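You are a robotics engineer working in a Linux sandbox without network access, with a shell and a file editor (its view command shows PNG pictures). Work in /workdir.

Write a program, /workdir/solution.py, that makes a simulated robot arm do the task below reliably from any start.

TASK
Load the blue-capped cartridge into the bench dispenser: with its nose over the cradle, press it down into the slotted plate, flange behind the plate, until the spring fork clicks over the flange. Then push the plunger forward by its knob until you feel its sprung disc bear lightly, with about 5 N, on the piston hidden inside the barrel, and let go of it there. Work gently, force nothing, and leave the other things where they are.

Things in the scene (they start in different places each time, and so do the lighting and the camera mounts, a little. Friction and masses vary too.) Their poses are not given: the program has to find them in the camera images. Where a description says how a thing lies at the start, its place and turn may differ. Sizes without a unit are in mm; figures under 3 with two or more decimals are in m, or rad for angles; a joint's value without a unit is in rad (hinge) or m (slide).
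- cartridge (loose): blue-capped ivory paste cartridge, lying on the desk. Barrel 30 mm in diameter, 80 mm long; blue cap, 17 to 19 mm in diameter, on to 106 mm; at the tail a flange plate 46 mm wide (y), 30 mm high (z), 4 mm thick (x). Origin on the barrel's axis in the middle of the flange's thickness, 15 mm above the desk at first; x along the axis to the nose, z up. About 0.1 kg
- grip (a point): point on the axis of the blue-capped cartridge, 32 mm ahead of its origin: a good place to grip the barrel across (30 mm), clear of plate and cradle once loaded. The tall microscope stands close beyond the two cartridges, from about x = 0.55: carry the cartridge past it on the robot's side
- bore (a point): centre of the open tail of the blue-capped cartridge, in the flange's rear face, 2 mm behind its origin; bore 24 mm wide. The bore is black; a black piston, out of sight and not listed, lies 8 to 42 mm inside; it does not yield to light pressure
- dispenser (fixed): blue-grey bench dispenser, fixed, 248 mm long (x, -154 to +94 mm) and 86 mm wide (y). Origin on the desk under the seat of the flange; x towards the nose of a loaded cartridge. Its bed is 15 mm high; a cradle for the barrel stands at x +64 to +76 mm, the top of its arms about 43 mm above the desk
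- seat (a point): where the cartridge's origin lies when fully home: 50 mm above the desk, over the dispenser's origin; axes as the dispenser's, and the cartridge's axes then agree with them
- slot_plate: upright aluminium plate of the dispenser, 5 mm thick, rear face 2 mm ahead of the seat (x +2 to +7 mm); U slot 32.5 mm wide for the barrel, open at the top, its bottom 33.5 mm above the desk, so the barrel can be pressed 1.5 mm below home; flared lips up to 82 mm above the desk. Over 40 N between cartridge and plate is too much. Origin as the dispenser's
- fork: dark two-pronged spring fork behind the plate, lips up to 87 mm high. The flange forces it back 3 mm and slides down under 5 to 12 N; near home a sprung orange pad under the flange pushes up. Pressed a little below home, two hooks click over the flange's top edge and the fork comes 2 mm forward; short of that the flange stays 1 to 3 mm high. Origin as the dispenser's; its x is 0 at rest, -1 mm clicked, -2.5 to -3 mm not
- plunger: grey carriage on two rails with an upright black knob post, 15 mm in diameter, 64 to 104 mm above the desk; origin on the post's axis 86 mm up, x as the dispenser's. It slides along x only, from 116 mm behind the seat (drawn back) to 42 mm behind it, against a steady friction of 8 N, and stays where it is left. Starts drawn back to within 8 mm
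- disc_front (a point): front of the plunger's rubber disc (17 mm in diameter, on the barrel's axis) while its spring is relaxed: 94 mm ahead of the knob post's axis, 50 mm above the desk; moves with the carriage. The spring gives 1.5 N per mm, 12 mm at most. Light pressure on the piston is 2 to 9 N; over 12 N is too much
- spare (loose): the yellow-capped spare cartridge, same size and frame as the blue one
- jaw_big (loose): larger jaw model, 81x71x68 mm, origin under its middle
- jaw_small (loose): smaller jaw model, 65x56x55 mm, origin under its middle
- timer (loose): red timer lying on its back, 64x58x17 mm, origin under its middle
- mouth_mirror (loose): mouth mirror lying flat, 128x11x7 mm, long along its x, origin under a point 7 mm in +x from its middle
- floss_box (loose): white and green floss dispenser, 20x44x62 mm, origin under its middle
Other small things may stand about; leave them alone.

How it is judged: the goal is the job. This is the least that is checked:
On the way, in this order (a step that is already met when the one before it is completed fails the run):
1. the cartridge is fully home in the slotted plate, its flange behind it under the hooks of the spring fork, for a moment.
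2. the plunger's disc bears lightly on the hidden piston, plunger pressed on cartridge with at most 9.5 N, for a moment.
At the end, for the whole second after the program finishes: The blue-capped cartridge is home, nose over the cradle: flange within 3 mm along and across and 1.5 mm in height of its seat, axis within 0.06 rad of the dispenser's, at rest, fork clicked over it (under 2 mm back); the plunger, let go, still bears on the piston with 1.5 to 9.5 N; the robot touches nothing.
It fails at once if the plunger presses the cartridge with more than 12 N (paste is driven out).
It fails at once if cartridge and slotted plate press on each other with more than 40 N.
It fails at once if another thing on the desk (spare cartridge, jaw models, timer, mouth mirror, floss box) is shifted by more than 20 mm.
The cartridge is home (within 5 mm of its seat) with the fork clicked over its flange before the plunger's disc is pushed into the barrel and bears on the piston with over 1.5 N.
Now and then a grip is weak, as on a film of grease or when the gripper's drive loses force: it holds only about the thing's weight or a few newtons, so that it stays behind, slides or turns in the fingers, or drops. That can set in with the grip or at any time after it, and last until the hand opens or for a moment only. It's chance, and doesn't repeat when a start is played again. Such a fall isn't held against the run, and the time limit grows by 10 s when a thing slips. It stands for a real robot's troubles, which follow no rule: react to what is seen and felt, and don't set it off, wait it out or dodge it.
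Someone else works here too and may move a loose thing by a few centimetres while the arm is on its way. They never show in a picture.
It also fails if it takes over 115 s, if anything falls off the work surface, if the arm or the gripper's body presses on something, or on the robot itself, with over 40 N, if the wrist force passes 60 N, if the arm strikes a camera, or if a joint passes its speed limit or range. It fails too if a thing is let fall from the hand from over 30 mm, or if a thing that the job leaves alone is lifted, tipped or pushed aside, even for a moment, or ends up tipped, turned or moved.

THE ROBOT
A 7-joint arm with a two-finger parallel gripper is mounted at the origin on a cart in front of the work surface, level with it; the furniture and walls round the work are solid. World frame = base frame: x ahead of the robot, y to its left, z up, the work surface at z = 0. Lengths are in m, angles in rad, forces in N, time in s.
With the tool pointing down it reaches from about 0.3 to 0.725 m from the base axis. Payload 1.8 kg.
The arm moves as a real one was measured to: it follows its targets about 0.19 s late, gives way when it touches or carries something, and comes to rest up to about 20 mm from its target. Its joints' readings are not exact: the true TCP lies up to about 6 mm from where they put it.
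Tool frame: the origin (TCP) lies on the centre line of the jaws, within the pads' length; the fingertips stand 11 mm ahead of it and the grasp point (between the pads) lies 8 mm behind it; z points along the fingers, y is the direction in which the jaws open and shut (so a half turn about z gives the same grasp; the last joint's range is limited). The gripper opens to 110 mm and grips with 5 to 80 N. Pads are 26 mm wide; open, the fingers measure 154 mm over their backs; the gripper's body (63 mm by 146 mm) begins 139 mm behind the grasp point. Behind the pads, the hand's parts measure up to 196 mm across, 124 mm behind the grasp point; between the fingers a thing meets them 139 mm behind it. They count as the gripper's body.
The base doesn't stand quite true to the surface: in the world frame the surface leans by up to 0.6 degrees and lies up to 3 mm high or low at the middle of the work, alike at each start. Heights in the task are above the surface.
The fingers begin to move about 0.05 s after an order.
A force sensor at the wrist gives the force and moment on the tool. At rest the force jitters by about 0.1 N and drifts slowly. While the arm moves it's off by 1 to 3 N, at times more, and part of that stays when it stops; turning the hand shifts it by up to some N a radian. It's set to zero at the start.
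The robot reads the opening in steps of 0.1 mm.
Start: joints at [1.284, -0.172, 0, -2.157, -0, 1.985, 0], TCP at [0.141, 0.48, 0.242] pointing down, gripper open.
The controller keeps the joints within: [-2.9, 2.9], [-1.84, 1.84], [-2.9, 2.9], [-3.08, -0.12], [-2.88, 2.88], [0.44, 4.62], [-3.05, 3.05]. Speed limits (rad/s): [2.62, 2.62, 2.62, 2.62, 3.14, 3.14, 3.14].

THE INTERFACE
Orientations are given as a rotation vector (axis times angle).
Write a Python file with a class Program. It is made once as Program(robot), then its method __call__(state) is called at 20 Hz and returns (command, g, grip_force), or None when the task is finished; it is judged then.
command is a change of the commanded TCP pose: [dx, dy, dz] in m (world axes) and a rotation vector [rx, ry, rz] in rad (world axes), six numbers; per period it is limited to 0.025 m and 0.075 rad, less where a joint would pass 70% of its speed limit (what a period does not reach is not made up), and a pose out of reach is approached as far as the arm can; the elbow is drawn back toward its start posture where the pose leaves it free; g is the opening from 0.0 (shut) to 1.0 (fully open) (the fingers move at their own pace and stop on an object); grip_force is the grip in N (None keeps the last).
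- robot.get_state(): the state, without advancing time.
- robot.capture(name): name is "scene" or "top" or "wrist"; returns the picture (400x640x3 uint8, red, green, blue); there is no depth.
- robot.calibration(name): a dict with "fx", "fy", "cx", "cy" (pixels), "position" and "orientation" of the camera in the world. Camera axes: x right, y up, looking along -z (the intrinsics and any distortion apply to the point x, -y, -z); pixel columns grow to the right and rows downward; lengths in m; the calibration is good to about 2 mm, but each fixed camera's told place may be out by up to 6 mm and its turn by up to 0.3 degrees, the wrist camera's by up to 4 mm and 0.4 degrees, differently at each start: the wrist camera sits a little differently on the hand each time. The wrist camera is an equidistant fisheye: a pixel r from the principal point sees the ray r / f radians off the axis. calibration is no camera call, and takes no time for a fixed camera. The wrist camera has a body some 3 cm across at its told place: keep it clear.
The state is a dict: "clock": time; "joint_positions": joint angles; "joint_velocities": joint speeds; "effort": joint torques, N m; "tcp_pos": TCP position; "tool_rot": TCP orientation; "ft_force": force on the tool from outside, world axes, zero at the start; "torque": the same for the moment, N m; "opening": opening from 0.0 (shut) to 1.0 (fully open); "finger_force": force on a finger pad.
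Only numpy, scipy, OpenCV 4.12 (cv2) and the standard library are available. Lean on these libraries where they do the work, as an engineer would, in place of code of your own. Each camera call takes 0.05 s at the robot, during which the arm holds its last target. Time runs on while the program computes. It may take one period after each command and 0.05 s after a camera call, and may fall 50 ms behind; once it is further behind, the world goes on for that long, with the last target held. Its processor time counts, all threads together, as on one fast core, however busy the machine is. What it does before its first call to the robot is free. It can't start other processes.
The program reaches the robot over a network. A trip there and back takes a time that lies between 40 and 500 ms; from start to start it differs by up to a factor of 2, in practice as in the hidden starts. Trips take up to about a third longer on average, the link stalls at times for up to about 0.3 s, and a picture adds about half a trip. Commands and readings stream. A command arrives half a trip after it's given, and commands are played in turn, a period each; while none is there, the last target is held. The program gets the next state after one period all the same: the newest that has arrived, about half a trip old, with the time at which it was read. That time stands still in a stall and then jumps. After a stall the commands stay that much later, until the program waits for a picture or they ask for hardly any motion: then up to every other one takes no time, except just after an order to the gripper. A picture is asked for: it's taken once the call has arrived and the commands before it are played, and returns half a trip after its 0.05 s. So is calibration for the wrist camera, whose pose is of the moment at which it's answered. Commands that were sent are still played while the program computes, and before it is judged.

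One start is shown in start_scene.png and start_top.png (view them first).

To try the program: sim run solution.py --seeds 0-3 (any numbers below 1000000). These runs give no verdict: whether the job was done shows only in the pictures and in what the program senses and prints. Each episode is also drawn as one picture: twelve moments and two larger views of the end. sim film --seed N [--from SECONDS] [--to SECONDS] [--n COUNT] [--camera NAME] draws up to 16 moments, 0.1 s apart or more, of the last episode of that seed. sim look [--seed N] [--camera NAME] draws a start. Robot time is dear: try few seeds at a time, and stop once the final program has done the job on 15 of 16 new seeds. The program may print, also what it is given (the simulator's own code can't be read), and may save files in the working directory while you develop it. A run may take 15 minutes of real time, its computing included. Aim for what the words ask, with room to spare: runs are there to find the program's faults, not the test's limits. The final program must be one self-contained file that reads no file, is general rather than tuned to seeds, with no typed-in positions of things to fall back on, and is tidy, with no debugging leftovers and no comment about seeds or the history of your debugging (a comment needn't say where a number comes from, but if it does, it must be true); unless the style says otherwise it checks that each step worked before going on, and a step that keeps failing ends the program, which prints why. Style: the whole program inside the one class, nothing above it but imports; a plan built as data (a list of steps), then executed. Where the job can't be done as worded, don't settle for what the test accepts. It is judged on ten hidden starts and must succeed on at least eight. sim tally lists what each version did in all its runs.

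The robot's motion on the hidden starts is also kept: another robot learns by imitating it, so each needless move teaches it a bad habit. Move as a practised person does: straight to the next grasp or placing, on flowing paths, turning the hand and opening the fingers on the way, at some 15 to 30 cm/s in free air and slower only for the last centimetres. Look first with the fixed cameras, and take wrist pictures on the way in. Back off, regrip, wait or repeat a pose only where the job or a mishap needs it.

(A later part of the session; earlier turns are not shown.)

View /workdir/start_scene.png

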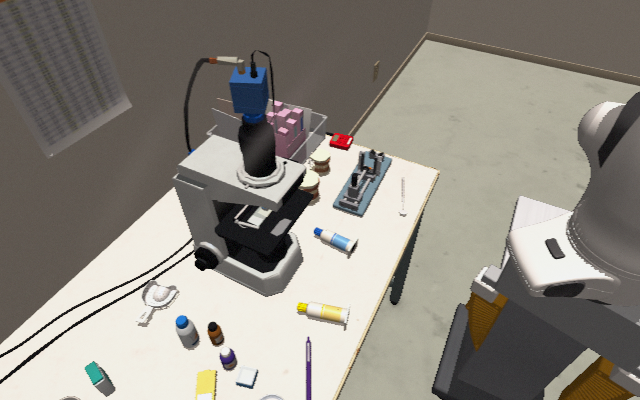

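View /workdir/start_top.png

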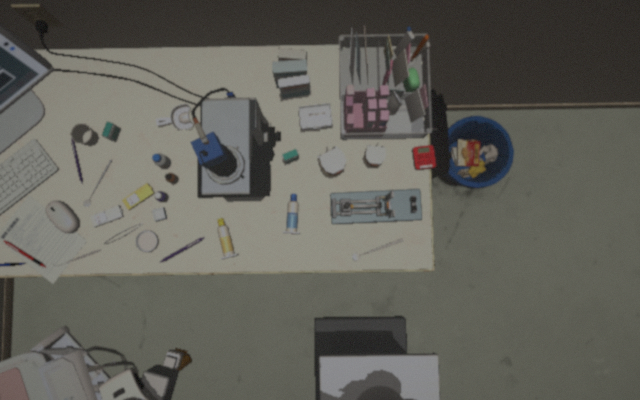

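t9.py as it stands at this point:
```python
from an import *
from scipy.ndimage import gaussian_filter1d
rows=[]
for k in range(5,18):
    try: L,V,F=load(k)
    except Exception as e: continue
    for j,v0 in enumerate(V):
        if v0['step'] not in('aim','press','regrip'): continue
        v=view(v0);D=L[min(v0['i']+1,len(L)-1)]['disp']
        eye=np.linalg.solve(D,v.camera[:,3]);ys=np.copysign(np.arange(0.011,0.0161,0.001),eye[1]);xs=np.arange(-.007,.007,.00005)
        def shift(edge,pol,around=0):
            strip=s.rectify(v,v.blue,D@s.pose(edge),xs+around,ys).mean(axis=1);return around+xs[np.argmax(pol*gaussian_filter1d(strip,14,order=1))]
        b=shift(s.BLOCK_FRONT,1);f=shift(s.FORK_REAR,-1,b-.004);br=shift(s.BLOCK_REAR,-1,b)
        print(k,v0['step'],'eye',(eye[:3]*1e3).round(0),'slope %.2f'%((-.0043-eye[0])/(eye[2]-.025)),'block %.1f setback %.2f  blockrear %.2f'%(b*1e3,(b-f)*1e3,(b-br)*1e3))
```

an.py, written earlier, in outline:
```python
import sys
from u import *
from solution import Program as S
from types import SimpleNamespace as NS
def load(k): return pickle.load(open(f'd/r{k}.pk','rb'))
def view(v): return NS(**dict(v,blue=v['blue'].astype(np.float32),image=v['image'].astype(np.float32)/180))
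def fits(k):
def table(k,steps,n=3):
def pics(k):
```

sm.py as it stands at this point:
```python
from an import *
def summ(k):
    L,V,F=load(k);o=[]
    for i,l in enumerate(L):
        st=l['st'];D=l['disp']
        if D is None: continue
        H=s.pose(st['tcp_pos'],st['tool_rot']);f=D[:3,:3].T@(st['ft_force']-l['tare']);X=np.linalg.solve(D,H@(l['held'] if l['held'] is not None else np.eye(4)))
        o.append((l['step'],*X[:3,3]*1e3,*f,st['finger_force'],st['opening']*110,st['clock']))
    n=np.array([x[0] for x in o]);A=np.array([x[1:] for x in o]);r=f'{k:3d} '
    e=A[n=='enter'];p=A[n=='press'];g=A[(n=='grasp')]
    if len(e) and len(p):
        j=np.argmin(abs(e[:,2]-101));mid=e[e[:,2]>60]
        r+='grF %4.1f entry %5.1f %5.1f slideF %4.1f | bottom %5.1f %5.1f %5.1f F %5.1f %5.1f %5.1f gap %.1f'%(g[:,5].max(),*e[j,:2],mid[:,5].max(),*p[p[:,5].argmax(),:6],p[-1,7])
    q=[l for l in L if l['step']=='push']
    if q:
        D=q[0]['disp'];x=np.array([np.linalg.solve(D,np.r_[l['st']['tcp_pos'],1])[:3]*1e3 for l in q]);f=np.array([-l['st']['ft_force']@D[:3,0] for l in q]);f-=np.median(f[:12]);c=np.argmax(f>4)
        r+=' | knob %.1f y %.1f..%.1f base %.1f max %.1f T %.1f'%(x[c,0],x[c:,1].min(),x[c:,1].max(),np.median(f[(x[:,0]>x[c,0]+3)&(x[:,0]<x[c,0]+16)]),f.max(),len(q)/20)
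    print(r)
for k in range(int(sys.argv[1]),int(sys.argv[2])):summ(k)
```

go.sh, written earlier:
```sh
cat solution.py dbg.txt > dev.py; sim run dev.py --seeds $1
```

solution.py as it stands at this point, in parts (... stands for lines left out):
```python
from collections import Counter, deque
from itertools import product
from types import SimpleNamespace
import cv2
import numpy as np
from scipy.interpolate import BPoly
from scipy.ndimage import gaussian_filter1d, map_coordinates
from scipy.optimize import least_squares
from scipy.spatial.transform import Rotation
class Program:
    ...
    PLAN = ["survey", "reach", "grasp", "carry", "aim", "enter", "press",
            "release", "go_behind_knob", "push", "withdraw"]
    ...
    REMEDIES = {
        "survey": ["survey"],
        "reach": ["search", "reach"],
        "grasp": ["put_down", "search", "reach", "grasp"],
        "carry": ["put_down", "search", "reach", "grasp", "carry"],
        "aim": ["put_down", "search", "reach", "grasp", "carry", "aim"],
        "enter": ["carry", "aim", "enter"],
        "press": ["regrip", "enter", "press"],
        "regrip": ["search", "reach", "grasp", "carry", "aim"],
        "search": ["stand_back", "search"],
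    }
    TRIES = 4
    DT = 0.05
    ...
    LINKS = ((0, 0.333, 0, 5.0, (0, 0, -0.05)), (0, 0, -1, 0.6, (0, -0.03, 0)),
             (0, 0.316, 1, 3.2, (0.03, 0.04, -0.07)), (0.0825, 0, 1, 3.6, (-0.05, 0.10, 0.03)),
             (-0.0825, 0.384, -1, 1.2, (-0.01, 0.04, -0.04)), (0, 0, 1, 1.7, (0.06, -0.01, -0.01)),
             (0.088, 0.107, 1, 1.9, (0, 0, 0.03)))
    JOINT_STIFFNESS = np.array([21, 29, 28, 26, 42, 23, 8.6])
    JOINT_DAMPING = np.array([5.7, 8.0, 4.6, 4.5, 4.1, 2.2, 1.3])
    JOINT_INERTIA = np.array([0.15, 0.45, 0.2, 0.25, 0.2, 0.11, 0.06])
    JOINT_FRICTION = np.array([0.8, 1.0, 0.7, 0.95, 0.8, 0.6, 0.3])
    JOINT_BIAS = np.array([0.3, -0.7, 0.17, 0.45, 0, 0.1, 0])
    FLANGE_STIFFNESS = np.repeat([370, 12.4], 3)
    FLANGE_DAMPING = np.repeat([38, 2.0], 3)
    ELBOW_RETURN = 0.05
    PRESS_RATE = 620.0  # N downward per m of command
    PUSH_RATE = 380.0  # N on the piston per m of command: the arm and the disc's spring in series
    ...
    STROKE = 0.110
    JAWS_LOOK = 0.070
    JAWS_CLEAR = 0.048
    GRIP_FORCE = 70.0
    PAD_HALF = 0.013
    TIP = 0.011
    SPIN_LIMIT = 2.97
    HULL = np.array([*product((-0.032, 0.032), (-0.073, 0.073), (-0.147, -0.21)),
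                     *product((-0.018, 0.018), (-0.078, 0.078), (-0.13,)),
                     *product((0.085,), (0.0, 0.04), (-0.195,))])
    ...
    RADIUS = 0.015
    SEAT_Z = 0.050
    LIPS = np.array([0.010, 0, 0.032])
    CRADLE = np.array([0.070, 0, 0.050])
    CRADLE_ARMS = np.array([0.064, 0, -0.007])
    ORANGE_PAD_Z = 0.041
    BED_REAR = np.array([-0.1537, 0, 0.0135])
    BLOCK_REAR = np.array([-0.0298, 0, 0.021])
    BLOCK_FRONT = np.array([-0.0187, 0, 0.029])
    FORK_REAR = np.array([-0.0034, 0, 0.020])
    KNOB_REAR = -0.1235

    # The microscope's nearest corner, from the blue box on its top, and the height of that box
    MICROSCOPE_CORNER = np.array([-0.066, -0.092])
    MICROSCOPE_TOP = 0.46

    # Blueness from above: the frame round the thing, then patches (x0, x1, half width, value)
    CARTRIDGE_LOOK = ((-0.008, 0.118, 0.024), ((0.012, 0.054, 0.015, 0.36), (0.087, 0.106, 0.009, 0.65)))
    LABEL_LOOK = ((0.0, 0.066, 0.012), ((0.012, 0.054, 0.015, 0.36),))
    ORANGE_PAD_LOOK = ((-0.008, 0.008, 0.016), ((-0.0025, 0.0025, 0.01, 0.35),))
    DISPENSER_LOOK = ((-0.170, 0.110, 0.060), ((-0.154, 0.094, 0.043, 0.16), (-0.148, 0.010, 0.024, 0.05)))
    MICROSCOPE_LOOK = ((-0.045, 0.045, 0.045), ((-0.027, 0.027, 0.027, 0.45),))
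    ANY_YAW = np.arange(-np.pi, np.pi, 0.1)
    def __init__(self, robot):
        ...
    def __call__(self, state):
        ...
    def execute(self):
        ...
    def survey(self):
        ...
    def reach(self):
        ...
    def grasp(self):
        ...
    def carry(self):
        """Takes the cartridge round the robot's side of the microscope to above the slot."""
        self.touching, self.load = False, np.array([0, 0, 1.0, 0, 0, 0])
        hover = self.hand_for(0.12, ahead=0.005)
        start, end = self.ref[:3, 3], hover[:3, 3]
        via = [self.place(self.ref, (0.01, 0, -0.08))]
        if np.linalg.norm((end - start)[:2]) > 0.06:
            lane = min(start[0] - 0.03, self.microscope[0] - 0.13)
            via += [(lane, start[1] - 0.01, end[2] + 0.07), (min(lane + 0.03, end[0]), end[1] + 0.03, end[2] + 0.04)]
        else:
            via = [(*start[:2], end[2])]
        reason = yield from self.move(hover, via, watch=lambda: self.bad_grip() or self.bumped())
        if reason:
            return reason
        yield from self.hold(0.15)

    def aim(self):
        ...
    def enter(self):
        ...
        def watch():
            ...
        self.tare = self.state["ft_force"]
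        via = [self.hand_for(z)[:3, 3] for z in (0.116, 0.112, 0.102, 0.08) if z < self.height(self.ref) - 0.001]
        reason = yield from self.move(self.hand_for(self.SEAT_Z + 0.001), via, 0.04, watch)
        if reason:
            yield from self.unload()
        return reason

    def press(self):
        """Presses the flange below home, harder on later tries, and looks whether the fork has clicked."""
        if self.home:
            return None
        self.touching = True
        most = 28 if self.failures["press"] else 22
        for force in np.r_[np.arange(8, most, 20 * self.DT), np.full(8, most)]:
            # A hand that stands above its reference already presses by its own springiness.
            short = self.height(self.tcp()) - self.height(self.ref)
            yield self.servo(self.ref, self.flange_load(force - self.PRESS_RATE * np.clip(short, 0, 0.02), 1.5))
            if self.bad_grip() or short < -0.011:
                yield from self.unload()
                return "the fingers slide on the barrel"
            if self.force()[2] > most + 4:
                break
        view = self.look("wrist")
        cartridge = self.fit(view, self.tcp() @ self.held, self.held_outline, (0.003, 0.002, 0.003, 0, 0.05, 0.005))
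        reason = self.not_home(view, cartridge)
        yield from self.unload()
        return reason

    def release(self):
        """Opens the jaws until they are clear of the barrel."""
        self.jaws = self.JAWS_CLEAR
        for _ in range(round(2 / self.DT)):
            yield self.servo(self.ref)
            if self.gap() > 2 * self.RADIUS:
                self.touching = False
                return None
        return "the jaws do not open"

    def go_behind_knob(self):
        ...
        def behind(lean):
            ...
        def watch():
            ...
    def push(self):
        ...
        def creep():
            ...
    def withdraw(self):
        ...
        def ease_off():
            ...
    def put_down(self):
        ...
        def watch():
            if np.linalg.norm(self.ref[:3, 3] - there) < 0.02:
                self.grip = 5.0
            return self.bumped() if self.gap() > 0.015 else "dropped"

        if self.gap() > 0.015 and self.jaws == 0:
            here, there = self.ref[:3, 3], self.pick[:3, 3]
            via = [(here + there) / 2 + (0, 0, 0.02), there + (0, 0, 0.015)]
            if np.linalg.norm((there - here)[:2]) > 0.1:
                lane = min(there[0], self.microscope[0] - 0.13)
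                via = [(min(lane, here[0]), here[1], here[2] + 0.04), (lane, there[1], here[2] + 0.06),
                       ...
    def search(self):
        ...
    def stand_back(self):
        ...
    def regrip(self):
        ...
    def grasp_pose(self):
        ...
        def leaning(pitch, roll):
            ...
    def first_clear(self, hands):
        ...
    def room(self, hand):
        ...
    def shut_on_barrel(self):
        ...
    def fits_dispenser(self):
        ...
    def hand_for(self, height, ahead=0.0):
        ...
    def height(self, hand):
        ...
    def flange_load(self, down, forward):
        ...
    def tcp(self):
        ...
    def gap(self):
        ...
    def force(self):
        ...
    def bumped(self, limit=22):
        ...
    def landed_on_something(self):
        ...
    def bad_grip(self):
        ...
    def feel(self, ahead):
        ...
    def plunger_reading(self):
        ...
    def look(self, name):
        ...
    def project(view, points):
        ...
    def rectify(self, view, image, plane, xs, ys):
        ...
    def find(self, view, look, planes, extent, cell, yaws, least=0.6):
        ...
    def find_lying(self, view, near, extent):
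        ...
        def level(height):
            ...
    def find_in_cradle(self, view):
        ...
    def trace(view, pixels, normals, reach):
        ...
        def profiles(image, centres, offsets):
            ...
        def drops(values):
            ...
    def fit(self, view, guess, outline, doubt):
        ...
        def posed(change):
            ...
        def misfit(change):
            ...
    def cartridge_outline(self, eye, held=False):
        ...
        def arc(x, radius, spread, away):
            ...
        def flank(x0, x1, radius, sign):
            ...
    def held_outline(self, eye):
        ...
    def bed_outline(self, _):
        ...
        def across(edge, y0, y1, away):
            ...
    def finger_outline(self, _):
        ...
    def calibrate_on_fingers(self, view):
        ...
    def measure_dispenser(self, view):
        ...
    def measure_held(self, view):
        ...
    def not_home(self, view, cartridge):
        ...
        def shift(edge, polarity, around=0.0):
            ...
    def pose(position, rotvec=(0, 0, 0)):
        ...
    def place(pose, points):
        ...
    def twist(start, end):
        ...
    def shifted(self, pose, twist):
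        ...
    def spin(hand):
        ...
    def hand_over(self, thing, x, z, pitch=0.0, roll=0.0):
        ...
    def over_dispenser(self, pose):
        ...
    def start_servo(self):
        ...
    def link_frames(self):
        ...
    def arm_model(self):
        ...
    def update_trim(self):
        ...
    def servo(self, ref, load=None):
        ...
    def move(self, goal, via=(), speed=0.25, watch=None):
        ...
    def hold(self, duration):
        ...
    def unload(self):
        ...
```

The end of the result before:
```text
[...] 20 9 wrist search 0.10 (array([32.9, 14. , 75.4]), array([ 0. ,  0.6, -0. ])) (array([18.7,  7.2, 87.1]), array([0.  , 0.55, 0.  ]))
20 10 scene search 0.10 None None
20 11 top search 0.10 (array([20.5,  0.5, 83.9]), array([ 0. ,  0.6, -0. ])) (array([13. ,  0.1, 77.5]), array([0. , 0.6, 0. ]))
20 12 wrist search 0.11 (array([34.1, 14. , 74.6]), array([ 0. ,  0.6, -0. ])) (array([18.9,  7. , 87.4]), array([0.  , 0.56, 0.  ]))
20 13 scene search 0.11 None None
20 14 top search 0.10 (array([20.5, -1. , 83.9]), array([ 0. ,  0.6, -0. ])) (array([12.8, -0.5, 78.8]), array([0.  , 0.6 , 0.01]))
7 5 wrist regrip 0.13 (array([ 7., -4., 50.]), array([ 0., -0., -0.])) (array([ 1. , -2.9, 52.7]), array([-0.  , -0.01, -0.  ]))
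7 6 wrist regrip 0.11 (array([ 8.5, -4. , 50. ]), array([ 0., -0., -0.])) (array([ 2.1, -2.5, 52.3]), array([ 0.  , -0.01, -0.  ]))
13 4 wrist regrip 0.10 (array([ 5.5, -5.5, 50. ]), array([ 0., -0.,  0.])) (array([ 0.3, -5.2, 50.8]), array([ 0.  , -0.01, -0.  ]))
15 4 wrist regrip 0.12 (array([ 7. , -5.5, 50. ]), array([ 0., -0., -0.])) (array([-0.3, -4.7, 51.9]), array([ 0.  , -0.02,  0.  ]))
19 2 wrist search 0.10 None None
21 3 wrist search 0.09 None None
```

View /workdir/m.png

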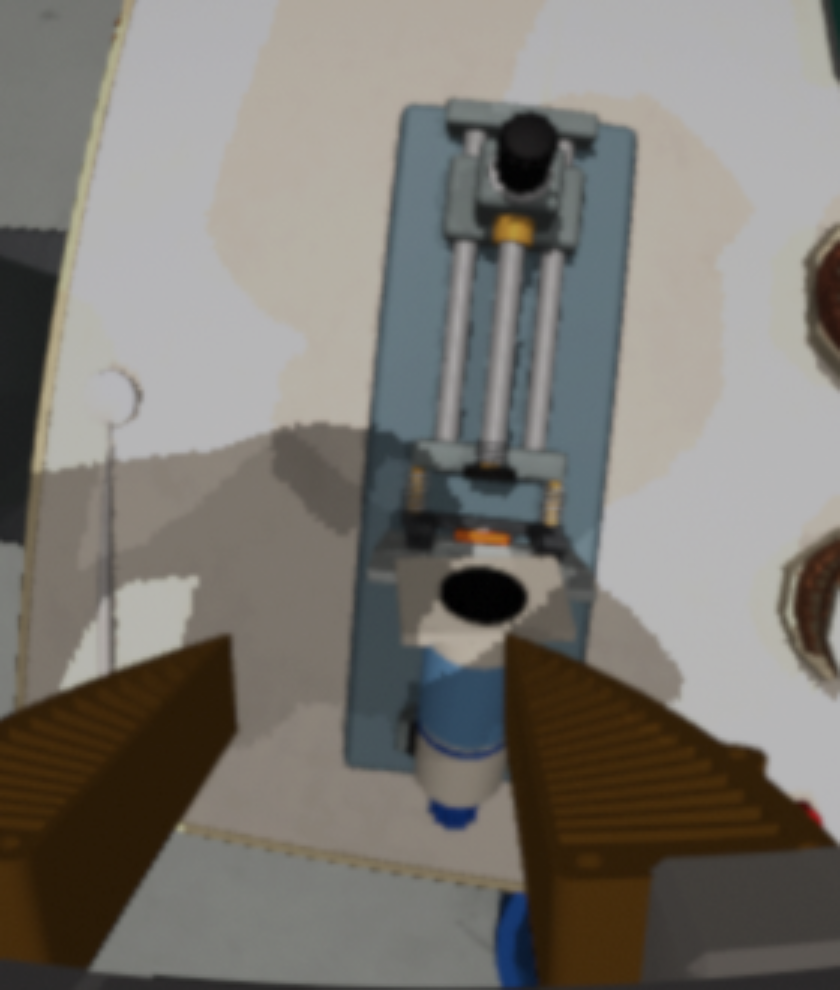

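```bash
cd /workdir && python3 - <<'E'
p=open('solution.py').read()
def rep(a,b,n=1):
    global p
    assert p.count(a)==n,(a,p.count(a));p=p.replace(a,b)
rep('''to above the slot."""
''','''to above the slot."""
        def watch():
            under_way = np.linalg.norm(self.state["tcp_pos"] - start) > 0.02
            return self.bad_grip() or (self.bumped() if under_way else None)

''')
rep('watch=lambda: self.bad_grip() or self.bumped())','watch=watch)')
open('solution.py','w').write(p)
E
sed -i "s/^MODES=.*/MODES=[('carry:drop',42),('carry:slip',20),('enter:drop',34),('carry:drop',36)]/; s/)-18/)-22/" inj.txt
cat solution.py dbg.txt inj.txt > inj.py; for i in 22 24 25; do sim run inj.py --seeds $i; done
```

```text
seed 22: ran (35.53 s, 0.84 s of it while the program computed)
  peaks (forces smoothed over 0.04 s; joint_speed as a share of its limit): {'wrist_N': 30.21, 'joint_speed': 0.52}
  printed:
    INJECT carry:drop 42 t=7.5 [ 0.552 -0.051  0.124]
    aim failed at 8.2 s: the jaws did not shut on the barrel
    press failed at 20.9 s: the fork has not clicked: it stands 3.1 mm back
    the disc bears with 4.4 N after 43 mm
    done: cartridge loaded, plunger on the piston
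    log 22 delay 0.34
seed 22 drawn, picture: /workdir/pics/film_25_22.png
1 run
seed 24: ran (18.48 s, 2.76 s of it while the program computed)
  peaks (forces smoothed over 0.04 s; joint_speed as a share of its limit): {'wrist_N': 4.06, 'joint_speed': 0.46}; upsets: ['cartridge was moved 35 mm at 1.7 s']
  printed:
    INJECT carry:slip 20 t=6.2 [0.417 0.274 0.139]
    carry failed at 7.2 s: the barrel is not between the fingers
    search failed at 9.1 s: the cartridge is in none of the pictures
    search failed at 11.8 s: the cartridge is in none of the pictures
    search failed at 14.2 s: the cartridge is in none of the pictures
    search failed at 16.4 s: the cartridge is in none of the pictures
    giving up: the cartridge is in none of the pictures
    log 23 delay 0.31
seed 24 drawn, picture: /workdir/pics/film_26_24.png
1 run
seed 25: ran (29.62 s, 0.55 s of it while the program computed)
  peaks (forces smoothed over 0.04 s; joint_speed as a share of its limit): {'wrist_N': 31.89, 'joint_speed': 0.53}
  printed:
    INJECT enter:drop 34 t=10.3 [ 0.557 -0.006  0.071]
    press failed at 12.2 s: the fingers slide on the barrel
    press failed at 17.6 s: the fork has not clicked: it stands 2.2 mm back
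    the disc bears with 4.6 N after 58 mm
    done: cartridge loaded, plunger on the piston
    log 24 delay 0.37
seed 25 drawn, picture: /workdir/pics/film_27_25.png
1 run
```

View /workdir/pics/film_26_24.png

```bash
cd /workdir && sed -i 's/range(5,18)/(22,24)/' t9.py && python3 t9.py; python3 - <<'E'
from an import *
fits(22);table(22,['press'],4);table(24,['enter','press'],3)
E
```

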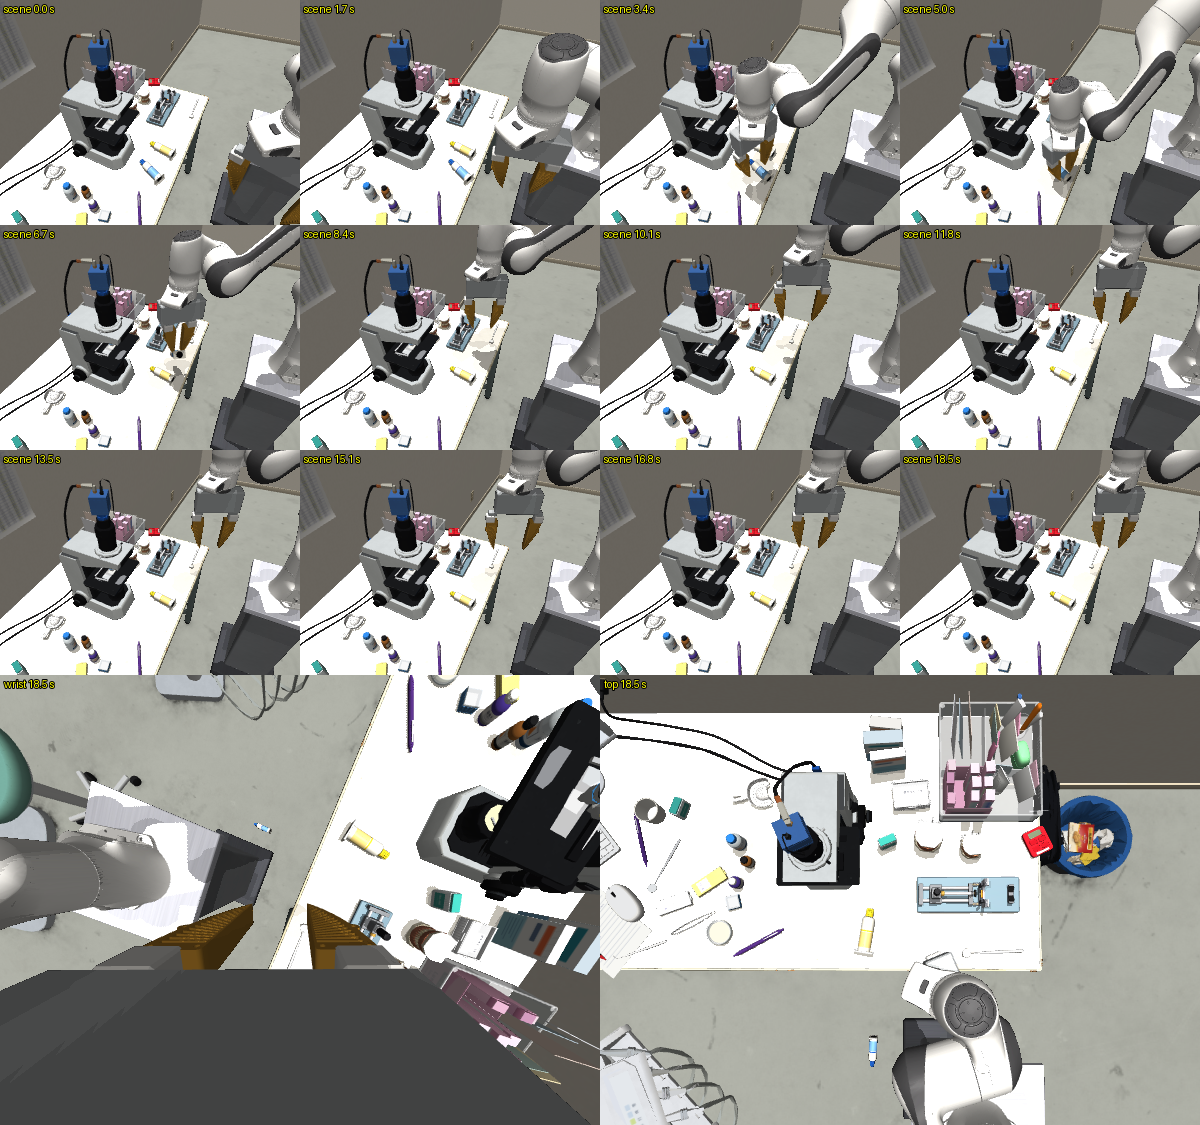

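```text
22 aim eye [-31.  21. 335.] slope 0.09 block -0.0 setback -0.75  blockrear -0.65
22 aim eye [-34.  16. 341.] slope 0.09 block -0.1 setback -0.30  blockrear -4.10
22 press eye [-38.  21. 264.] slope 0.14 block -1.8 setback 3.05  blockrear -4.40
22 press eye [-35.  21. 255.] slope 0.13 block -2.1 setback 1.25  blockrear -5.25
24 aim eye [-32.  14. 337.] slope 0.09 block 0.0 setback 0.50  blockrear 4.70
24 press eye [-33.  24. 253.] slope 0.12 block -1.5 setback 2.20  blockrear 5.55
  0 survey find [455.  179.9  15. ] [0.    0.    0.058] 0.0
  0 survey find [552.8 -18.6  15. ] [ 0.     0.    -1.442] 0.0
  0 survey find [618.  361.1 460. ] [0.  0.  0.3] 0.0
  0 survey find [549.5 -15.   15. ] [ 0.     0.    -1.502] 0.0
  1 reach finger_outline [-1.3  0.9  0.2] [0. 0. 0.] 0.0
  1 reach find [465.1 181.7  15. ] [0.    0.    0.058] 0.0
  1 reach cartridge_outline [462.4 182.1  12. ] [-0.     0.001  0.032] 0.0
  3 search find None None 0.0
  3 search find [555.  -43.8  77.9] [ 0.     0.6   -1.502] 0.0
  4 reach finger_outline [-1.   0.8 -1.8] [0. 0. 0.] 0.0
  4 reach find [540.9  -5.3  15. ] [ 0.     0.    -1.442] 0.0
  4 reach find [549.1 -23.2  83.8] [ 0.     0.5   -1.502] 0.0
  4 reach cartridge_outline [549.5 -22.4  84.8] [-0.004  0.555 -1.51 ] 0.0
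  5 aim find [546.3 -23.4 120. ] [ 0.002  0.01  -1.5  ] 0.0
  5 aim held_outline [548.3 -16.  125.3] [ 0.002  0.05  -1.496] 0.0
  5 aim held_outline [548.2 -17.5 120.4] [ 0.002  0.012 -1.496] 0.0
  5 aim find [554.6 -15.6  41. ] [ 0.     0.    -1.502] 0.0
  5 aim bed_outline [553.8 -16.1  -8.8] [ 0.     0.    -1.504] 0.0
  6 press held_outline [552.1 -14.8  48.5] [-0.001  0.014 -1.499] 0.0
  7 release find [553.3 -23.1  41.2] [ 0.     0.    -1.504] 0.0
  7 release cartridge_outline [553.2 -16.3  47.2] [ 0.     0.017 -1.504] 0.0
  8 press held_outline [551.8 -15.4  45.5] [-0.002 -0.011 -1.501] 0.0
 320 19.18 press ref    0.0   -0.0   51.0 | is    0.1   -1.1   55.0 | e  -0.1   1.0   0.6   4  -0  -1 | F  -1.6  -2.4  13.2 | ld 8 gap 24.3 ff 70
 324 19.38 press ref    0.0   -0.0   51.0 | is    0.1   -1.0   55.0 | e  -0.1   1.0  -0.8   3   0  -1 | F  -1.6  -2.4  13.0 | ld 12 gap 24.3 ff 70
 328 19.57 press ref    0.0   -0.0   51.0 | is    0.1   -1.1   54.7 | e  -0.1   1.1  -3.8   3   1  -1 | F  -1.9  -2.0  14.6 | ld 16 gap 24.3 ff 70
 332 19.78 press ref    0.0   -0.0   51.0 | is    0.1   -1.2   54.2 | e  -0.1   1.2  -3.3   2   2  -2 | F  -2.2  -2.0  18.3 | ld 20 gap 24.3 ff 70
 336 19.98 press ref    0.0   -0.0   51.0 | is    0.1   -1.4   53.8 | e  -0.1   1.3  -2.8   2   2  -2 | F  -1.5  -1.5  21.5 | ld 20 gap 24.3 ff 70
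 340 20.52 press ref    0.0   -0.0   51.0 | is    0.0   -1.5   53.2 | e  -0.0   1.4  -2.3   1   3  -2 | F  -1.9  -1.7  25.2 | ld 18 gap 24.3 ff 70
 344 20.73 press ref    0.0   -0.0   51.0 | is    0.0   -1.5   53.2 | e   0.0   1.4  -2.3   1   3  -2 | F  -2.0  -1.5  25.3 | ld 8 gap 24.3 ff 70
 404 24.17 press ref    0.0    0.0   51.0 | is    1.8   -0.3   52.5 | e  -1.7  -0.2   1.6  -1  15   1 | F  -1.2  -0.2   8.6 | ld 9 gap 24.3 ff 70
 408 24.37 press ref    0.0    0.0   51.0 | is    1.9   -0.2   52.4 | e  -1.9   0.1  -0.8  -1   8   0 | F  -1.6  -0.2   8.6 | ld 13 gap 24.3 ff 70
 412 24.57 press ref    0.0    0.0   51.0 | is    1.9   -0.4   52.0 | e  -1.9   0.4  -1.2  -0   5   0 | F  -1.7   0.1  11.7 | ld 17 gap 24.3 ff 70
 416 24.77 press ref    0.0    0.0   51.0 | is    1.8   -0.5   51.5 | e  -1.9   0.5  -0.6   0   5   0 | F  -1.2   0.3  16.2 | ld 22 gap 24.3 ff 70
 420 24.98 press ref    0.0    0.0   51.0 | is    1.8   -0.7   50.9 | e  -1.8   0.7  -0.1   1   5   0 | F  -1.6   0.8  20.5 | ld 26 gap 24.3 ff 70
 424 25.18 press ref    0.0    0.0   51.0 | is    1.8   -1.0   50.3 | e  -1.8   0.9   0.6   2   4  -2 | F  -2.8   0.7  24.9 | ld 28 gap 24.3 ff 70
 428 25.38 press ref    0.0    0.0   51.0 | is    1.7   -1.2   49.9 | e  -1.7   1.1   1.0   2   4  -2 | F  -3.5   0.4  29.8 | ld 28 gap 24.3 ff 70
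 432 25.93 press ref    0.0    0.0   51.0 | is    1.9   -0.9   49.7 | e  -1.9   0.9   1.1   2   4  -2 | F  -1.6   0.1  30.0 | ld 18 gap 24.3 ff 70
 436 26.12 press ref    0.0    0.0   51.0 | is    1.9   -0.9   49.8 | e  -1.9   0.8   1.1   1   4  -2 | F  -1.8  -0.5  30.2 | ld 4 gap 24.3 ff 70
 141  8.80 enter ref    4.3   -8.3  126.1 | is    3.7   -7.7  126.0 | e   0.7  -0.7   0.6 -11 -10   2 | F  -0.0   0.2   0.2 | ld 1 gap 26.8 ff 70
 144  8.95 enter ref    3.7   -7.3  124.7 | is    3.6   -7.7  125.8 | e   0.7  -0.8   0.8 -10 -10   1 | F  -0.1   0.4   0.5 | ld 1 gap 26.8 ff 70
 147  9.09 enter ref    2.5   -5.1  121.3 | is    3.4   -7.6  125.8 | e   0.9  -0.8   0.7 -10 -10   1 | F  -0.1   0.5   0.3 | ld 1 gap 26.8 ff 70
 150  9.24 enter ref    1.2   -2.8  116.3 | is    2.8   -8.3  125.3 | e   1.2   0.5   0.4  -6 -10  -0 | F  -0.3   0.1   0.4 | ld 1 gap 26.8 ff 70
 153  9.40 enter ref    0.5   -1.5  110.5 | is    1.9   -7.3  123.1 | e   1.1   1.3  -0.1  -2  -9  -2 | F   0.4   0.2   0.9 | ld 1 gap 26.8 ff 70
 156  9.54 enter ref    0.2   -1.0  104.6 | is    0.9   -5.4  119.2 | e   1.1   1.0   0.8   1  -7  -2 | F  -0.0  -0.2  -0.3 | ld 1 gap 26.8 ff 70
 159  9.70 enter ref    0.1   -0.7   98.6 | is   -0.0   -2.5  113.3 | e   0.6   0.6  -0.7  -1  -5  -2 | F  -0.2   0.1   0.7 | ld 1 gap 26.8 ff 70
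 162  9.84 enter ref    0.0   -0.6   92.7 | is   -0.3   -1.4  107.9 | e   0.6   0.1   0.8  -0  -4  -2 | F  -0.1   0.3  -0.2 | ld 1 gap 26.8 ff 70
 165  9.99 enter ref    0.0   -0.5   86.7 | is   -0.4   -0.3  102.2 | e   0.5  -0.6   0.6  -1  -3  -1 | F  -0.1   0.7   0.5 | ld 0 gap 26.8 ff 70
 168 10.15 enter ref    0.0   -0.4   80.8 | is    1.1   -0.2   95.7 | e  -1.1  -0.4  -1.0  -2  -1  -0 | F   0.8   0.4   0.8 | ld 2 gap 26.8 ff 70
 171 10.29 enter ref    0.0   -0.3   74.8 | is    1.8    0.3   91.6 | e  -1.7  -0.7  -0.8  -3  -2   3 | F   0.8  -0.0   3.2 | ld 4 gap 26.8 ff 70
 174 10.44 enter ref    0.0   -0.2   68.9 | is    1.7    0.6   89.1 | e  -1.7  -0.9  -0.3  -5  -2   6 | F   0.7  -1.2   7.7 | ld 7 gap 26.8 ff 70
 177 10.59 enter ref    0.0   -0.2   62.9 | is    1.2   -0.0   86.6 | e  -1.2  -0.2   0.2  -5  -4   8 | F  -1.9  -0.5   6.8 | ld 7 gap 26.8 ff 70
 180 10.75 enter ref    0.0   -0.1   57.2 | is    1.4   -3.2   73.2 | e  -1.4   3.0  -0.3   2  -1   4 | F   0.0   1.0   2.8 | ld 7 gap 28.0 ff 70
 183 10.88 enter ref    0.0   -0.0   53.0 | is    3.3   -4.0   57.8 | e  -3.3   3.9   1.1   7   3  -0 | F  -0.3   0.6   2.9 | ld 7 gap 28.0 ff 70
 186 11.04 enter ref    0.0   -0.0   51.3 | is    4.8   -5.3   45.4 | e  -4.8   5.2   6.7  15   6  -2 | F   0.1   0.7   0.2 | ld 7 gap 28.0 ff 70
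 189 11.19 enter ref   -0.0   -0.0   51.0 | is    4.5   -3.7   41.0 | e  -4.4   3.6  10.4  11   6  -3 | F  -0.3   0.8   4.1 | ld 7 gap 26.3 ff 70
 192 11.35 press ref   -0.0   -0.0   51.0 | is    4.4   -3.7   40.9 | e  -4.4   3.6  10.6  12   4  -2 | F  -0.4   0.3   4.5 | ld 10 gap 26.3 ff 70
 195 11.48 press ref   -0.0   -0.0   51.0 | is    4.3   -3.7   40.8 | e  -4.3   3.6  10.1  11   4  -3 | F  -0.3   0.4   4.5 | ld 13 gap 26.3 ff 70
 198 11.65 press ref   -0.0   -0.0   51.0 | is    4.2   -3.8   40.4 | e  -4.2   3.6  10.5  11   3  -3 | F  -0.6   1.4   5.2 | ld 16 gap 26.3 ff 70
 201 11.79 press ref   -0.0   -0.0   51.0 | is    4.0   -3.8   39.3 | e  -4.0   3.6  11.6   8   2  -3 | F  -0.6   2.4   5.8 | ld 16 gap 26.3 ff 70
 204 11.94 press ref   -0.0   -0.0   51.0 | is    3.6   -3.8   37.4 | e  -3.5   3.7  13.6   5   1  -3 | F  -1.1   3.9   5.4 | ld 9 gap 26.3 ff 70
 207 12.10 press ref   -0.0   -0.0   51.0 | is    3.0   -3.8   34.7 | e  -3.0   3.7  16.2   5   1  -2 | F  -1.0   4.2   7.2 | ld 2 gap 26.3 ff 70
 252 14.83 enter ref    1.6   -3.7   68.2 | is    3.3   -4.7   66.9 | e  -1.7   0.7   1.6   1   5  -6 | F  -0.4   0.8   0.3 | ld 7 gap 28.0 ff 70
 255 14.97 enter ref    1.1   -2.7   63.6 | is    2.9   -2.8   67.0 | e  -1.2  -1.3   1.5  -5   6  -6 | F   0.7   0.5   1.1 | ld 7 gap 26.6 ff 70
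 258 15.12 enter ref    0.4   -1.1   56.2 | is    2.9   -2.8   67.0 | e  -1.2  -1.3   1.4  -5   5  -6 | F   0.8   0.4   0.7 | ld 7 gap 26.6 ff 70
 261 15.28 enter ref    0.0   -0.1   51.5 | is    2.6   -3.5   63.3 | e  -1.3   0.6   1.0  -2 -22  -2 | F  -2.6   1.7   6.5 | ld 7 gap 26.6 ff 70
 264 15.42 press ref    0.0   -0.0   51.0 | is    2.4   -3.0   55.1 | e  -1.9   1.8   1.8   1 -23  -4 | F   0.8   1.8  10.2 | ld 6 gap 26.6 ff 70
 267 15.57 press ref    0.0   -0.0   51.0 | is    3.1   -0.9   50.9 | e  -3.0   0.4   1.4  -1   5  -4 | F  -0.0  -1.8  10.3 | ld 11 gap 26.6 ff 70
 270 15.72 press ref    0.0   -0.0   51.0 | is    3.3   -0.7   50.2 | e  -3.4   0.6   0.5  -1   8  -2 | F  -1.9  -1.6   8.9 | ld 14 gap 26.6 ff 70
 273 15.88 press ref    0.0   -0.0   51.0 | is    3.3   -0.7   50.0 | e  -3.3   0.7   0.7  -1   8  -2 | F  -1.0  -1.2  11.1 | ld 17 gap 26.6 ff 70
 276 16.03 press ref    0.0   -0.0   51.0 | is    3.5   -0.7   49.1 | e  -3.5   0.6   1.6   0   9  -2 | F  -0.8  -3.2  15.4 | ld 20 gap 26.6 ff 70
 279 16.18 press ref    0.0   -0.0   51.0 | is    3.5   -0.8   49.0 | e  -3.5   0.7   1.7   0   9  -2 | F  -0.7  -2.7  18.0 | ld 23 gap 26.6 ff 70
 282 16.32 press ref    0.0   -0.0   51.0 | is    3.5   -0.9   48.8 | e  -3.5   0.8   1.9   1   9  -2 | F  -1.2  -2.4  21.1 | ld 26 gap 26.6 ff 70
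 285 16.48 press ref    0.0   -0.0   51.0 | is    3.5   -1.0   48.5 | e  -3.5   1.0   2.2   1   9  -2 | F  -1.9  -2.3  24.5 | ld 28 gap 26.6 ff 70
 288 16.62 press ref    0.0   -0.0   51.0 | is    3.5   -1.2   48.3 | e  -3.5   1.1   2.4   2   9  -2 | F  -2.1  -1.9  27.2 | ld 28 gap 26.6 ff 70
 291 16.77 press ref    0.0   -0.0   51.0 | is    3.4   -1.2   48.1 | e  -3.5   1.2   2.6   2   9  -2 | F  -1.8  -2.5  30.6 | ld 28 gap 26.6 ff 70
 294 17.34 press ref    0.0   -0.0   51.0 | is    3.4   -1.2   48.1 | e  -3.4   1.2   2.6   2   8  -1 | F  -1.5  -2.8  31.9 | ld 18 gap 26.6 ff 70
 297 17.48 press ref    0.0   -0.0   51.0 | is    3.4   -1.2   48.1 | e  -3.4   1.2   2.6   2   8  -1 | F  -1.5  -2.7  31.9 | ld 7 gap 26.6 ff 70
```

```bash
cd /workdir && cat t1.py; python3 - <<'E'
from an import *
for k in range(6,25):
    L,V,F=load(k);g=[round(l['st']['opening']*110,1) for l in L if l['step']=='carry' and l['st']['finger_force']>60]
    c=np.array([l['st']['tcp_pos'] for l in L if l['step']=='carry'])
    print(k,g[3],g[-1],'start',c[0].round(3),'minx %.3f'%c[:,0].min(),'maxz %.3f'%c[:,2].max(),'mic',(F[2][2][:2,3]+s.MICROSCOPE_CORNER).round(3))
L,V,F=load(23);v=view(V[0])
xs=np.arange(.33,.5,.002);im=s.rectify(v,v.image,np.eye(4),xs,np.arange(0.1,.15,.01)).mean((1,2));print('edge',xs[np.argmax(np.diff(im))])
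E
```

```text
from an import *
import time
D=pickle.load(open('d/p0.pk','rb'));c,ims=pickle.load(open('d/tops.pk','rb'))
class Rb:
    def capture(s,n): return s.im
    def calibration(s,n): return D[n][0]
    def get_state(s): return D['st']
rb=s.robot=Rb()
def tri(a,b):
    A=np.zeros((3,3));B=np.zeros(3)
    for n,u in (('scene',a),('top',b)):
        d=ray(D[n][0],u);d/=np.linalg.norm(d);Pm=np.eye(3)-np.outer(d,d);A+=Pm;B+=Pm@D[n][0]['position']
    return np.linalg.solve(A,B)
def cen(im,x,y):
    f=im.astype(float);b=((f[...,2]-f[...,0])/(f[...,2]+f[...,0]+10)>.25).astype(np.uint8);n,l,st,ce=cv2.connectedComponentsWithStats(b);return ce[l[y,x]]
print(tri(cen(D['scene'][1],215,92),cen(D['top'][1],228,150)))
for i,im in enumerate([D['top'][1]]+ims):
    rb.im=im;s.state=D['st'];s.start_servo();t=time.time()
    try: next(s.survey())
    except StopIteration as e: assert e.value is None,e.value
    t=time.time()-t;g=s.pick=s.grasp_pose();rel=np.linalg.solve(s.cartridge,g);s.tare=np.zeros(3);s.state=D['st'];res=[]
    def path(gen):
        rooms=[];kn=[];n=0
        for _ in gen:
            n+=1;rooms.append(s.room(s.ref))
            if s.jaws==0 and s.step=='c':
                pts=s.place(np.linalg.solve(s.dispenser,s.ref@s.held),[[x,y,-.015] for x in np.linspace(0,.106,8) for y in(-.018,0,.018)])
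                kn.append(min(np.maximum(np.hypot(np.maximum(abs(pts[:,0]+.112)-.004,0),pts[:,1])-.0075,pts[:,2]-.104).min(),np.max([abs(pts[:,0])-.012,abs(pts[:,1])-.035,pts[:,2]-.087],0).min()))
        return '%.1fs %3.0f %3.0f'%(n/20,min(rooms)*1e3,min(kn+[.099])*1e3)
    s.step='';s.bad_grip=lambda:None;h=g@s.pose((0,0,-.06))
    res.append(path(s.move(h,[h[:3,3]+(-.06,0,.06)])));res.append(path(s.grasp()));s.step='c';res.append(path(s.carry()));s.step='';res.append(path(s.enter()));res.append(path(s.go_behind_knob()))
    print(i+3,s.microscope.round(3),'%.2f %.2f'%(np.arctan2(s.dispenser[1,0],s.dispenser[0,0]),s.score),'t%.2f'%t,(rel[:3,3]*1e3).round(),R.from_matrix(rel[:3,:3]@np.diag([-1,1,-1])).as_rotvec().round(2),' | '.join(res),'lean %.2f'%np.arccos(min(1,-s.ref[2,2])))
6 26.8 26.8 start [0.47  0.296 0.019] minx 0.449 maxz 0.157 mic [0.549 0.27 ]
7 26.6 26.6 start [0.512 0.226 0.019] minx 0.463 maxz 0.161 mic [0.556 0.271]
8 26.9 26.9 start [0.518 0.176 0.02 ] minx 0.477 maxz 0.157 mic [0.563 0.272]
9 26.8 26.8 start [0.515 0.254 0.02 ] minx 0.469 maxz 0.157 mic [0.555 0.268]
10 26.8 26.8 start [0.469 0.346 0.016] minx 0.456 maxz 0.158 mic [0.557 0.273]
11 26.8 26.8 start [0.461 0.385 0.017] minx 0.453 maxz 0.158 mic [0.559 0.274]
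12 26.8 26.8 start [0.48  0.399 0.015] minx 0.460 maxz 0.159 mic [0.555 0.272]
13 26.6 26.6 start [0.538 0.254 0.02 ] minx 0.461 maxz 0.159 mic [0.548 0.269]
14 26.8 26.8 start [0.528 0.193 0.018] minx 0.473 maxz 0.158 mic [0.553 0.278]
15 26.5 26.5 start [0.528 0.25  0.023] minx 0.469 maxz 0.160 mic [0.557 0.276]
16 26.8 26.8 start [0.489 0.384 0.017] minx 0.464 maxz 0.158 mic [0.55  0.269]
17 26.8 26.8 start [0.485 0.288 0.017] minx 0.461 maxz 0.156 mic [0.553 0.275]
18 28.0 26.8 start [0.498 0.209 0.017] minx 0.446 maxz 0.158 mic [0.553 0.265]
19 26.6 26.8 start [0.521 0.212 0.018] minx 0.437 maxz 0.164 mic [0.561 0.278]
20 28.0 26.8 start [0.492 0.184 0.017] minx 0.462 maxz 0.156 mic [0.552 0.269]
21 26.8 24.3 start [0.473 0.393 0.017] minx 0.449 maxz 0.157 mic [0.554 0.265]
22 28.0 24.3 start [0.493 0.185 0.019] minx 0.462 maxz 0.155 mic [0.552 0.269]
23 26.8 28.0 start [0.425 0.369 0.014] minx 0.418 maxz 0.159 mic [0.551 0.28 ]
24 26.8 26.8 start [0.436 0.393 0.014] minx 0.429 maxz 0.157 mic [0.552 0.27 ]
edge 0.36600000000000005
```

```bash
cd /workdir && python3 - <<'E'
p=open('solution.py').read()
def rep(a,b,n=1):
    global p
    assert p.count(a)==n,(a,p.count(a));p=p.replace(a,b)
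rep('''            lane = min(start[0] - 0.03, self.microscope[0] - 0.13)
''','''            lane = self.microscope[0] - self.LANE
''')
rep('''                lane = min(there[0], self.microscope[0] - 0.13)
''','''                lane = self.microscope[0] - self.LANE
''')
rep('''    MICROSCOPE_TOP = 0.46
''','''    MICROSCOPE_TOP = 0.46
    LANE = 0.11  # how far before that corner the cartridge is carried past
''')
a=p.index('    def press(self)');b=p.index('    def release')
p=p[:a]+'''    def press(self):
        """Presses the flange below home and looks whether the fork has clicked; if not, presses harder."""
        if self.home:
            return None
        self.touching = True
        for least, most in ((8, 22), (22, 29)):
            for force in np.r_[np.arange(least, most, 20 * self.DT), np.full(8, most)]:
                # A hand that stands above its reference already presses by its own springiness.
                short = self.height(self.tcp()) - self.height(self.ref)
                yield self.servo(self.ref, self.flange_load(force - self.PRESS_RATE * np.clip(short, 0, 0.02), 1.5))
                if self.bad_grip() or short < -0.011:
                    yield from self.unload()
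                    return "the fingers slide on the barrel"
                if self.force()[2] > most + 3:
                    break
            view = self.look("wrist")
            seen = self.fit(view, self.tcp() @ self.held, self.held_outline, (0.003, 0.002, 0.003, 0, 0.05, 0.005))
            reason = self.not_home(view, seen)
            if reason is None:
                break
        yield from self.unload()
        return reason

'''+p[b:]
open('solution.py','w').write(p)
t=open('t1.py').read().replace(",s.score)",",0)").replace("rooms.append(s.room(s.ref))","rooms.append(s.room(s.ref));X.append(s.ref[0,3]) if s.step=='c' else 0").replace("res=[]\n","res=[];X=[]\n").replace("'lean %.2f'%","'x %.3f %.3f'%(X[0],np.min(X)),'lean %.2f'%")
t=t.replace("rb=s.robot=Rb()","rb=s.robot=Rb();s.LANE=float(sys.argv[1])")
open('t1.py','w').write(t)
E
for l in .13 .11 .09; do echo $l; python3 t1.py $l | tail -n +2 | awk -F'|' '{n=split($5,a," ");printf "%s x%s>%s;", $3,a[5],a[6]}' | tr -s ' '; echo; done
```

```text
.13
 2.8s 41 18 x0.439>0.434; 2.6s 9 18 x0.543>0.468; 2.3s 12 16 x0.509>0.467; 2.5s 44 18 x0.430>0.427; 2.5s 45 18 x0.434>0.430; 2.5s 27 18 x0.587>0.486; 2.3s 14 10 x0.536>0.478; 2.8s 39 18 x0.469>0.452; 2.3s 10 18 x0.530>0.471; 2.8s 26 18 x0.478>0.457; 2.9s 19 18 x0.477>0.454; 2.3s 15 11 x0.529>0.477; 2.5s 8 18 x0.521>0.472; 2.9s 26 18 x0.469>0.456; 2.5s 28 18 x0.484>0.461; 2.4s 11 18 x0.559>0.481; 2.5s 45 18 x0.444>0.440; 2.3s 14 10 x0.517>0.463; 2.4s 8 18 x0.519>0.466; 2.2s 36 12 x0.493>0.460; 2.6s 37 18 x0.451>0.443; 2.9s 31 18 x0.456>0.446; 2.8s 39 18 x0.436>0.433; 2.2s 14 6 x0.526>0.470; 2.4s 46 18 x0.466>0.452; 2.8s 47 18 x0.436>0.433; 2.8s 40 18 x0.460>0.447; 2.4s 9 18 x0.515>0.473; 2.5s 50 18 x0.469>0.456; 2.4s 18 18 x0.509>0.468; 2.5s 49 18 x0.454>0.442; 2.5s 75 18 x0.430>0.427; 2.2s 10 9 x0.526>0.470;
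.11
 2.8s 29 18 x0.439>0.437; 2.6s 9 18 x0.543>0.481; 2.2s 12 12 x0.509>0.480; 2.5s 31 18 x0.430>0.428; 2.5s 33 18 x0.434>0.432; 2.5s 27 17 x0.587>0.499; 2.2s 14 12 x0.536>0.492; 2.8s 27 18 x0.469>0.461; 2.2s 9 16 x0.530>0.485; 2.8s 13 18 x0.478>0.467; 2.8s 7 18 x0.477>0.465; 2.2s 15 12 x0.529>0.490; 2.5s 8 18 x0.521>0.484; 2.9s 14 18 x0.469>0.463; 2.5s 19 18 x0.484>0.471; 2.3s 11 18 x0.559>0.495; 2.5s 32 18 x0.444>0.442; 2.2s 13 12 x0.517>0.477; 2.3s 8 18 x0.519>0.480; 2.2s 35 5 x0.493>0.472; 2.6s 24 18 x0.451>0.448; 2.9s 18 18 x0.456>0.452; 2.8s 25 18 x0.436>0.434; 2.2s 14 7 x0.526>0.484; 2.4s 35 18 x0.466>0.460; 2.8s 34 18 x0.436>0.434; 2.8s 27 18 x0.460>0.454; 2.4s 9 18 x0.515>0.485; 2.5s 39 18 x0.469>0.463; 2.3s 18 18 x0.509>0.480; 2.5s 39 18 x0.454>0.449; 2.5s 65 18 x0.430>0.429; 2.2s 9 12 x0.526>0.484;
.09
 2.8s 16 18 x0.439>0.438; 2.6s 9 18 x0.543>0.494; 2.2s 12 12 x0.509>0.492; 2.5s 20 18 x0.430>0.429; 2.4s 20 18 x0.434>0.433; 2.5s 27 11 x0.587>0.513; 2.2s 14 14 x0.536>0.505; 2.8s 14 18 x0.469>0.466; 2.2s 7 13 x0.530>0.498; 2.7s -1 18 x0.478>0.474; 2.8s -6 18 x0.477>0.472; 2.2s 14 13 x0.529>0.503; 2.4s 8 18 x0.521>0.496; 2.8s 1 18 x0.469>0.467; 2.4s 10 18 x0.484>0.479; 2.2s 11 16 x0.559>0.509; 2.5s 19 18 x0.444>0.443; 2.2s 12 12 x0.517>0.490; 2.3s 8 18 x0.519>0.493; 2.1s 35 0 x0.493>0.482; 2.6s 12 18 x0.451>0.449; 2.9s 6 18 x0.456>0.454; 2.8s 12 18 x0.436>0.435; 2.1s 14 10 x0.526>0.497; 2.4s 25 18 x0.466>0.463; 2.8s 22 18 x0.436>0.435; 2.7s 16 18 x0.460>0.457; 2.4s 9 16 x0.515>0.497; 2.5s 29 18 x0.469>0.466; 2.2s 18 18 x0.509>0.492; 2.5s 29 18 x0.454>0.451; 2.4s 56 18 x0.430>0.429; 2.1s 9 14 x0.526>0.497;
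```

```bash
cd /workdir && sed -i 's/LANE = 0.11 /LANE = 0.13 /; s/via = \[self.place(self.ref, (0.01, 0, -0.08))\]/via = [self.place(self.ref, (0.01, 0, -0.1))]/' solution.py && python3 t1.py .13 | tail -n +2 | awk -F'|' '{printf "%s;", $3}' | tr -s ' '; echo; sh go.sh 30-33; python3 sm.py 25 29
```

```text
 2.8s 41 18 ; 2.7s 9 18 ; 2.3s 12 18 ; 2.5s 43 18 ; 2.5s 45 18 ; 2.6s 27 18 ; 2.4s 14 13 ; 2.8s 39 18 ; 2.4s 9 18 ; 2.8s 25 18 ; 2.9s 18 18 ; 2.3s 15 15 ; 2.5s 8 18 ; 2.9s 26 18 ; 2.5s 27 18 ; 2.4s 11 18 ; 2.6s 45 18 ; 2.4s 13 18 ; 2.4s 8 18 ; 2.2s 35 13 ; 2.6s 37 18 ; 3.0s 31 18 ; 2.8s 38 18 ; 2.2s 14 11 ; 2.4s 45 18 ; 2.9s 47 18 ; 2.8s 40 18 ; 2.5s 9 18 ; 2.5s 49 18 ; 2.4s 18 18 ; 2.5s 48 18 ; 2.5s 75 18 ; 2.2s 9 14 ;
seed 30: ran (32.12 s, 1.0 s of it while the program computed)
  peaks (forces smoothed over 0.04 s; joint_speed as a share of its limit): {'wrist_N': 26.76, 'joint_speed': 0.32}
  printed:
    grasp failed at 7.6 s: so near the microscope the grip is too steep to load with: the cartridge must be drawn out
    the disc bears with 4.1 N after 42 mm
    done: cartridge loaded, plunger on the piston
    log 27 delay 0.40
seed 31: ran (29.8 s, 1.27 s of it while the program computed)
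  peaks (forces smoothed over 0.04 s; joint_speed as a share of its limit): {'wrist_N': 26.59, 'joint_speed': 0.54}; upsets: ['cartridge was moved 18 mm at 2.6 s']
  printed:
    carry failed at 7.1 s: the grip is weak
    the disc bears with 4.7 N after 37 mm
    done: cartridge loaded, plunger on the piston
    log 28 delay 0.44
seed 32: ran (22.96 s, 0.78 s of it while the program computed)
  peaks (forces smoothed over 0.04 s; joint_speed as a share of its limit): {'wrist_N': 27.45, 'joint_speed': 0.45}
  printed:
    the disc bears with 4.5 N after 61 mm
    done: cartridge loaded, plunger on the piston
    log 25 delay 0.30
seed 33: ran (25.02 s, 0.78 s of it while the program computed)
  peaks (forces smoothed over 0.04 s; joint_speed as a share of its limit): {'wrist_N': 26.71, 'joint_speed': 0.54}; upsets: ['cartridge was moved 18 mm at 2.8 s']
  printed:
    the disc bears with 4.6 N after 45 mm
    done: cartridge loaded, plunger on the piston
    log 26 delay 0.45
seed 30 drawn, picture: /workdir/pics/film_31_30.png
seed 31 drawn, picture: /workdir/pics/film_31_31.png
seed 32 drawn, picture: /workdir/pics/film_31_32.png
seed 33 drawn, picture: /workdir/pics/film_31_33.png
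4 run
 25 grF  0.6 entry  -0.6   0.4 slideF  9.0 | bottom  -0.5  -1.2  54.9 F  -1.6  -2.4  28.8 gap 26.8 | knob -138.9 y 1.5..2.5 base 7.9 max 12.7 T 4.5
 26 grF  0.6 entry  -0.5  -0.9 slideF 10.0 | bottom  -0.2  -2.2  53.9 F  -1.6  -1.2  28.5 gap 26.8 | knob -141.2 y 1.5..2.2 base 7.8 max 12.4 T 5.4
 27 grF  0.8 entry  -0.2   0.5 slideF  8.6 | bottom   0.1  -1.8  53.5 F  -1.9  -1.7  27.7 gap 26.8 | knob -137.3 y 1.2..1.5 base 8.1 max 12.9 T 4.3
 28 grF  1.0 entry  -0.3  -1.0 slideF 11.2 | bottom  -0.5  -2.3  54.4 F  -2.1  -2.7  28.3 gap 24.3 | knob -135.3 y 1.2..1.7 base 8.0 max 12.9 T 4.5
```

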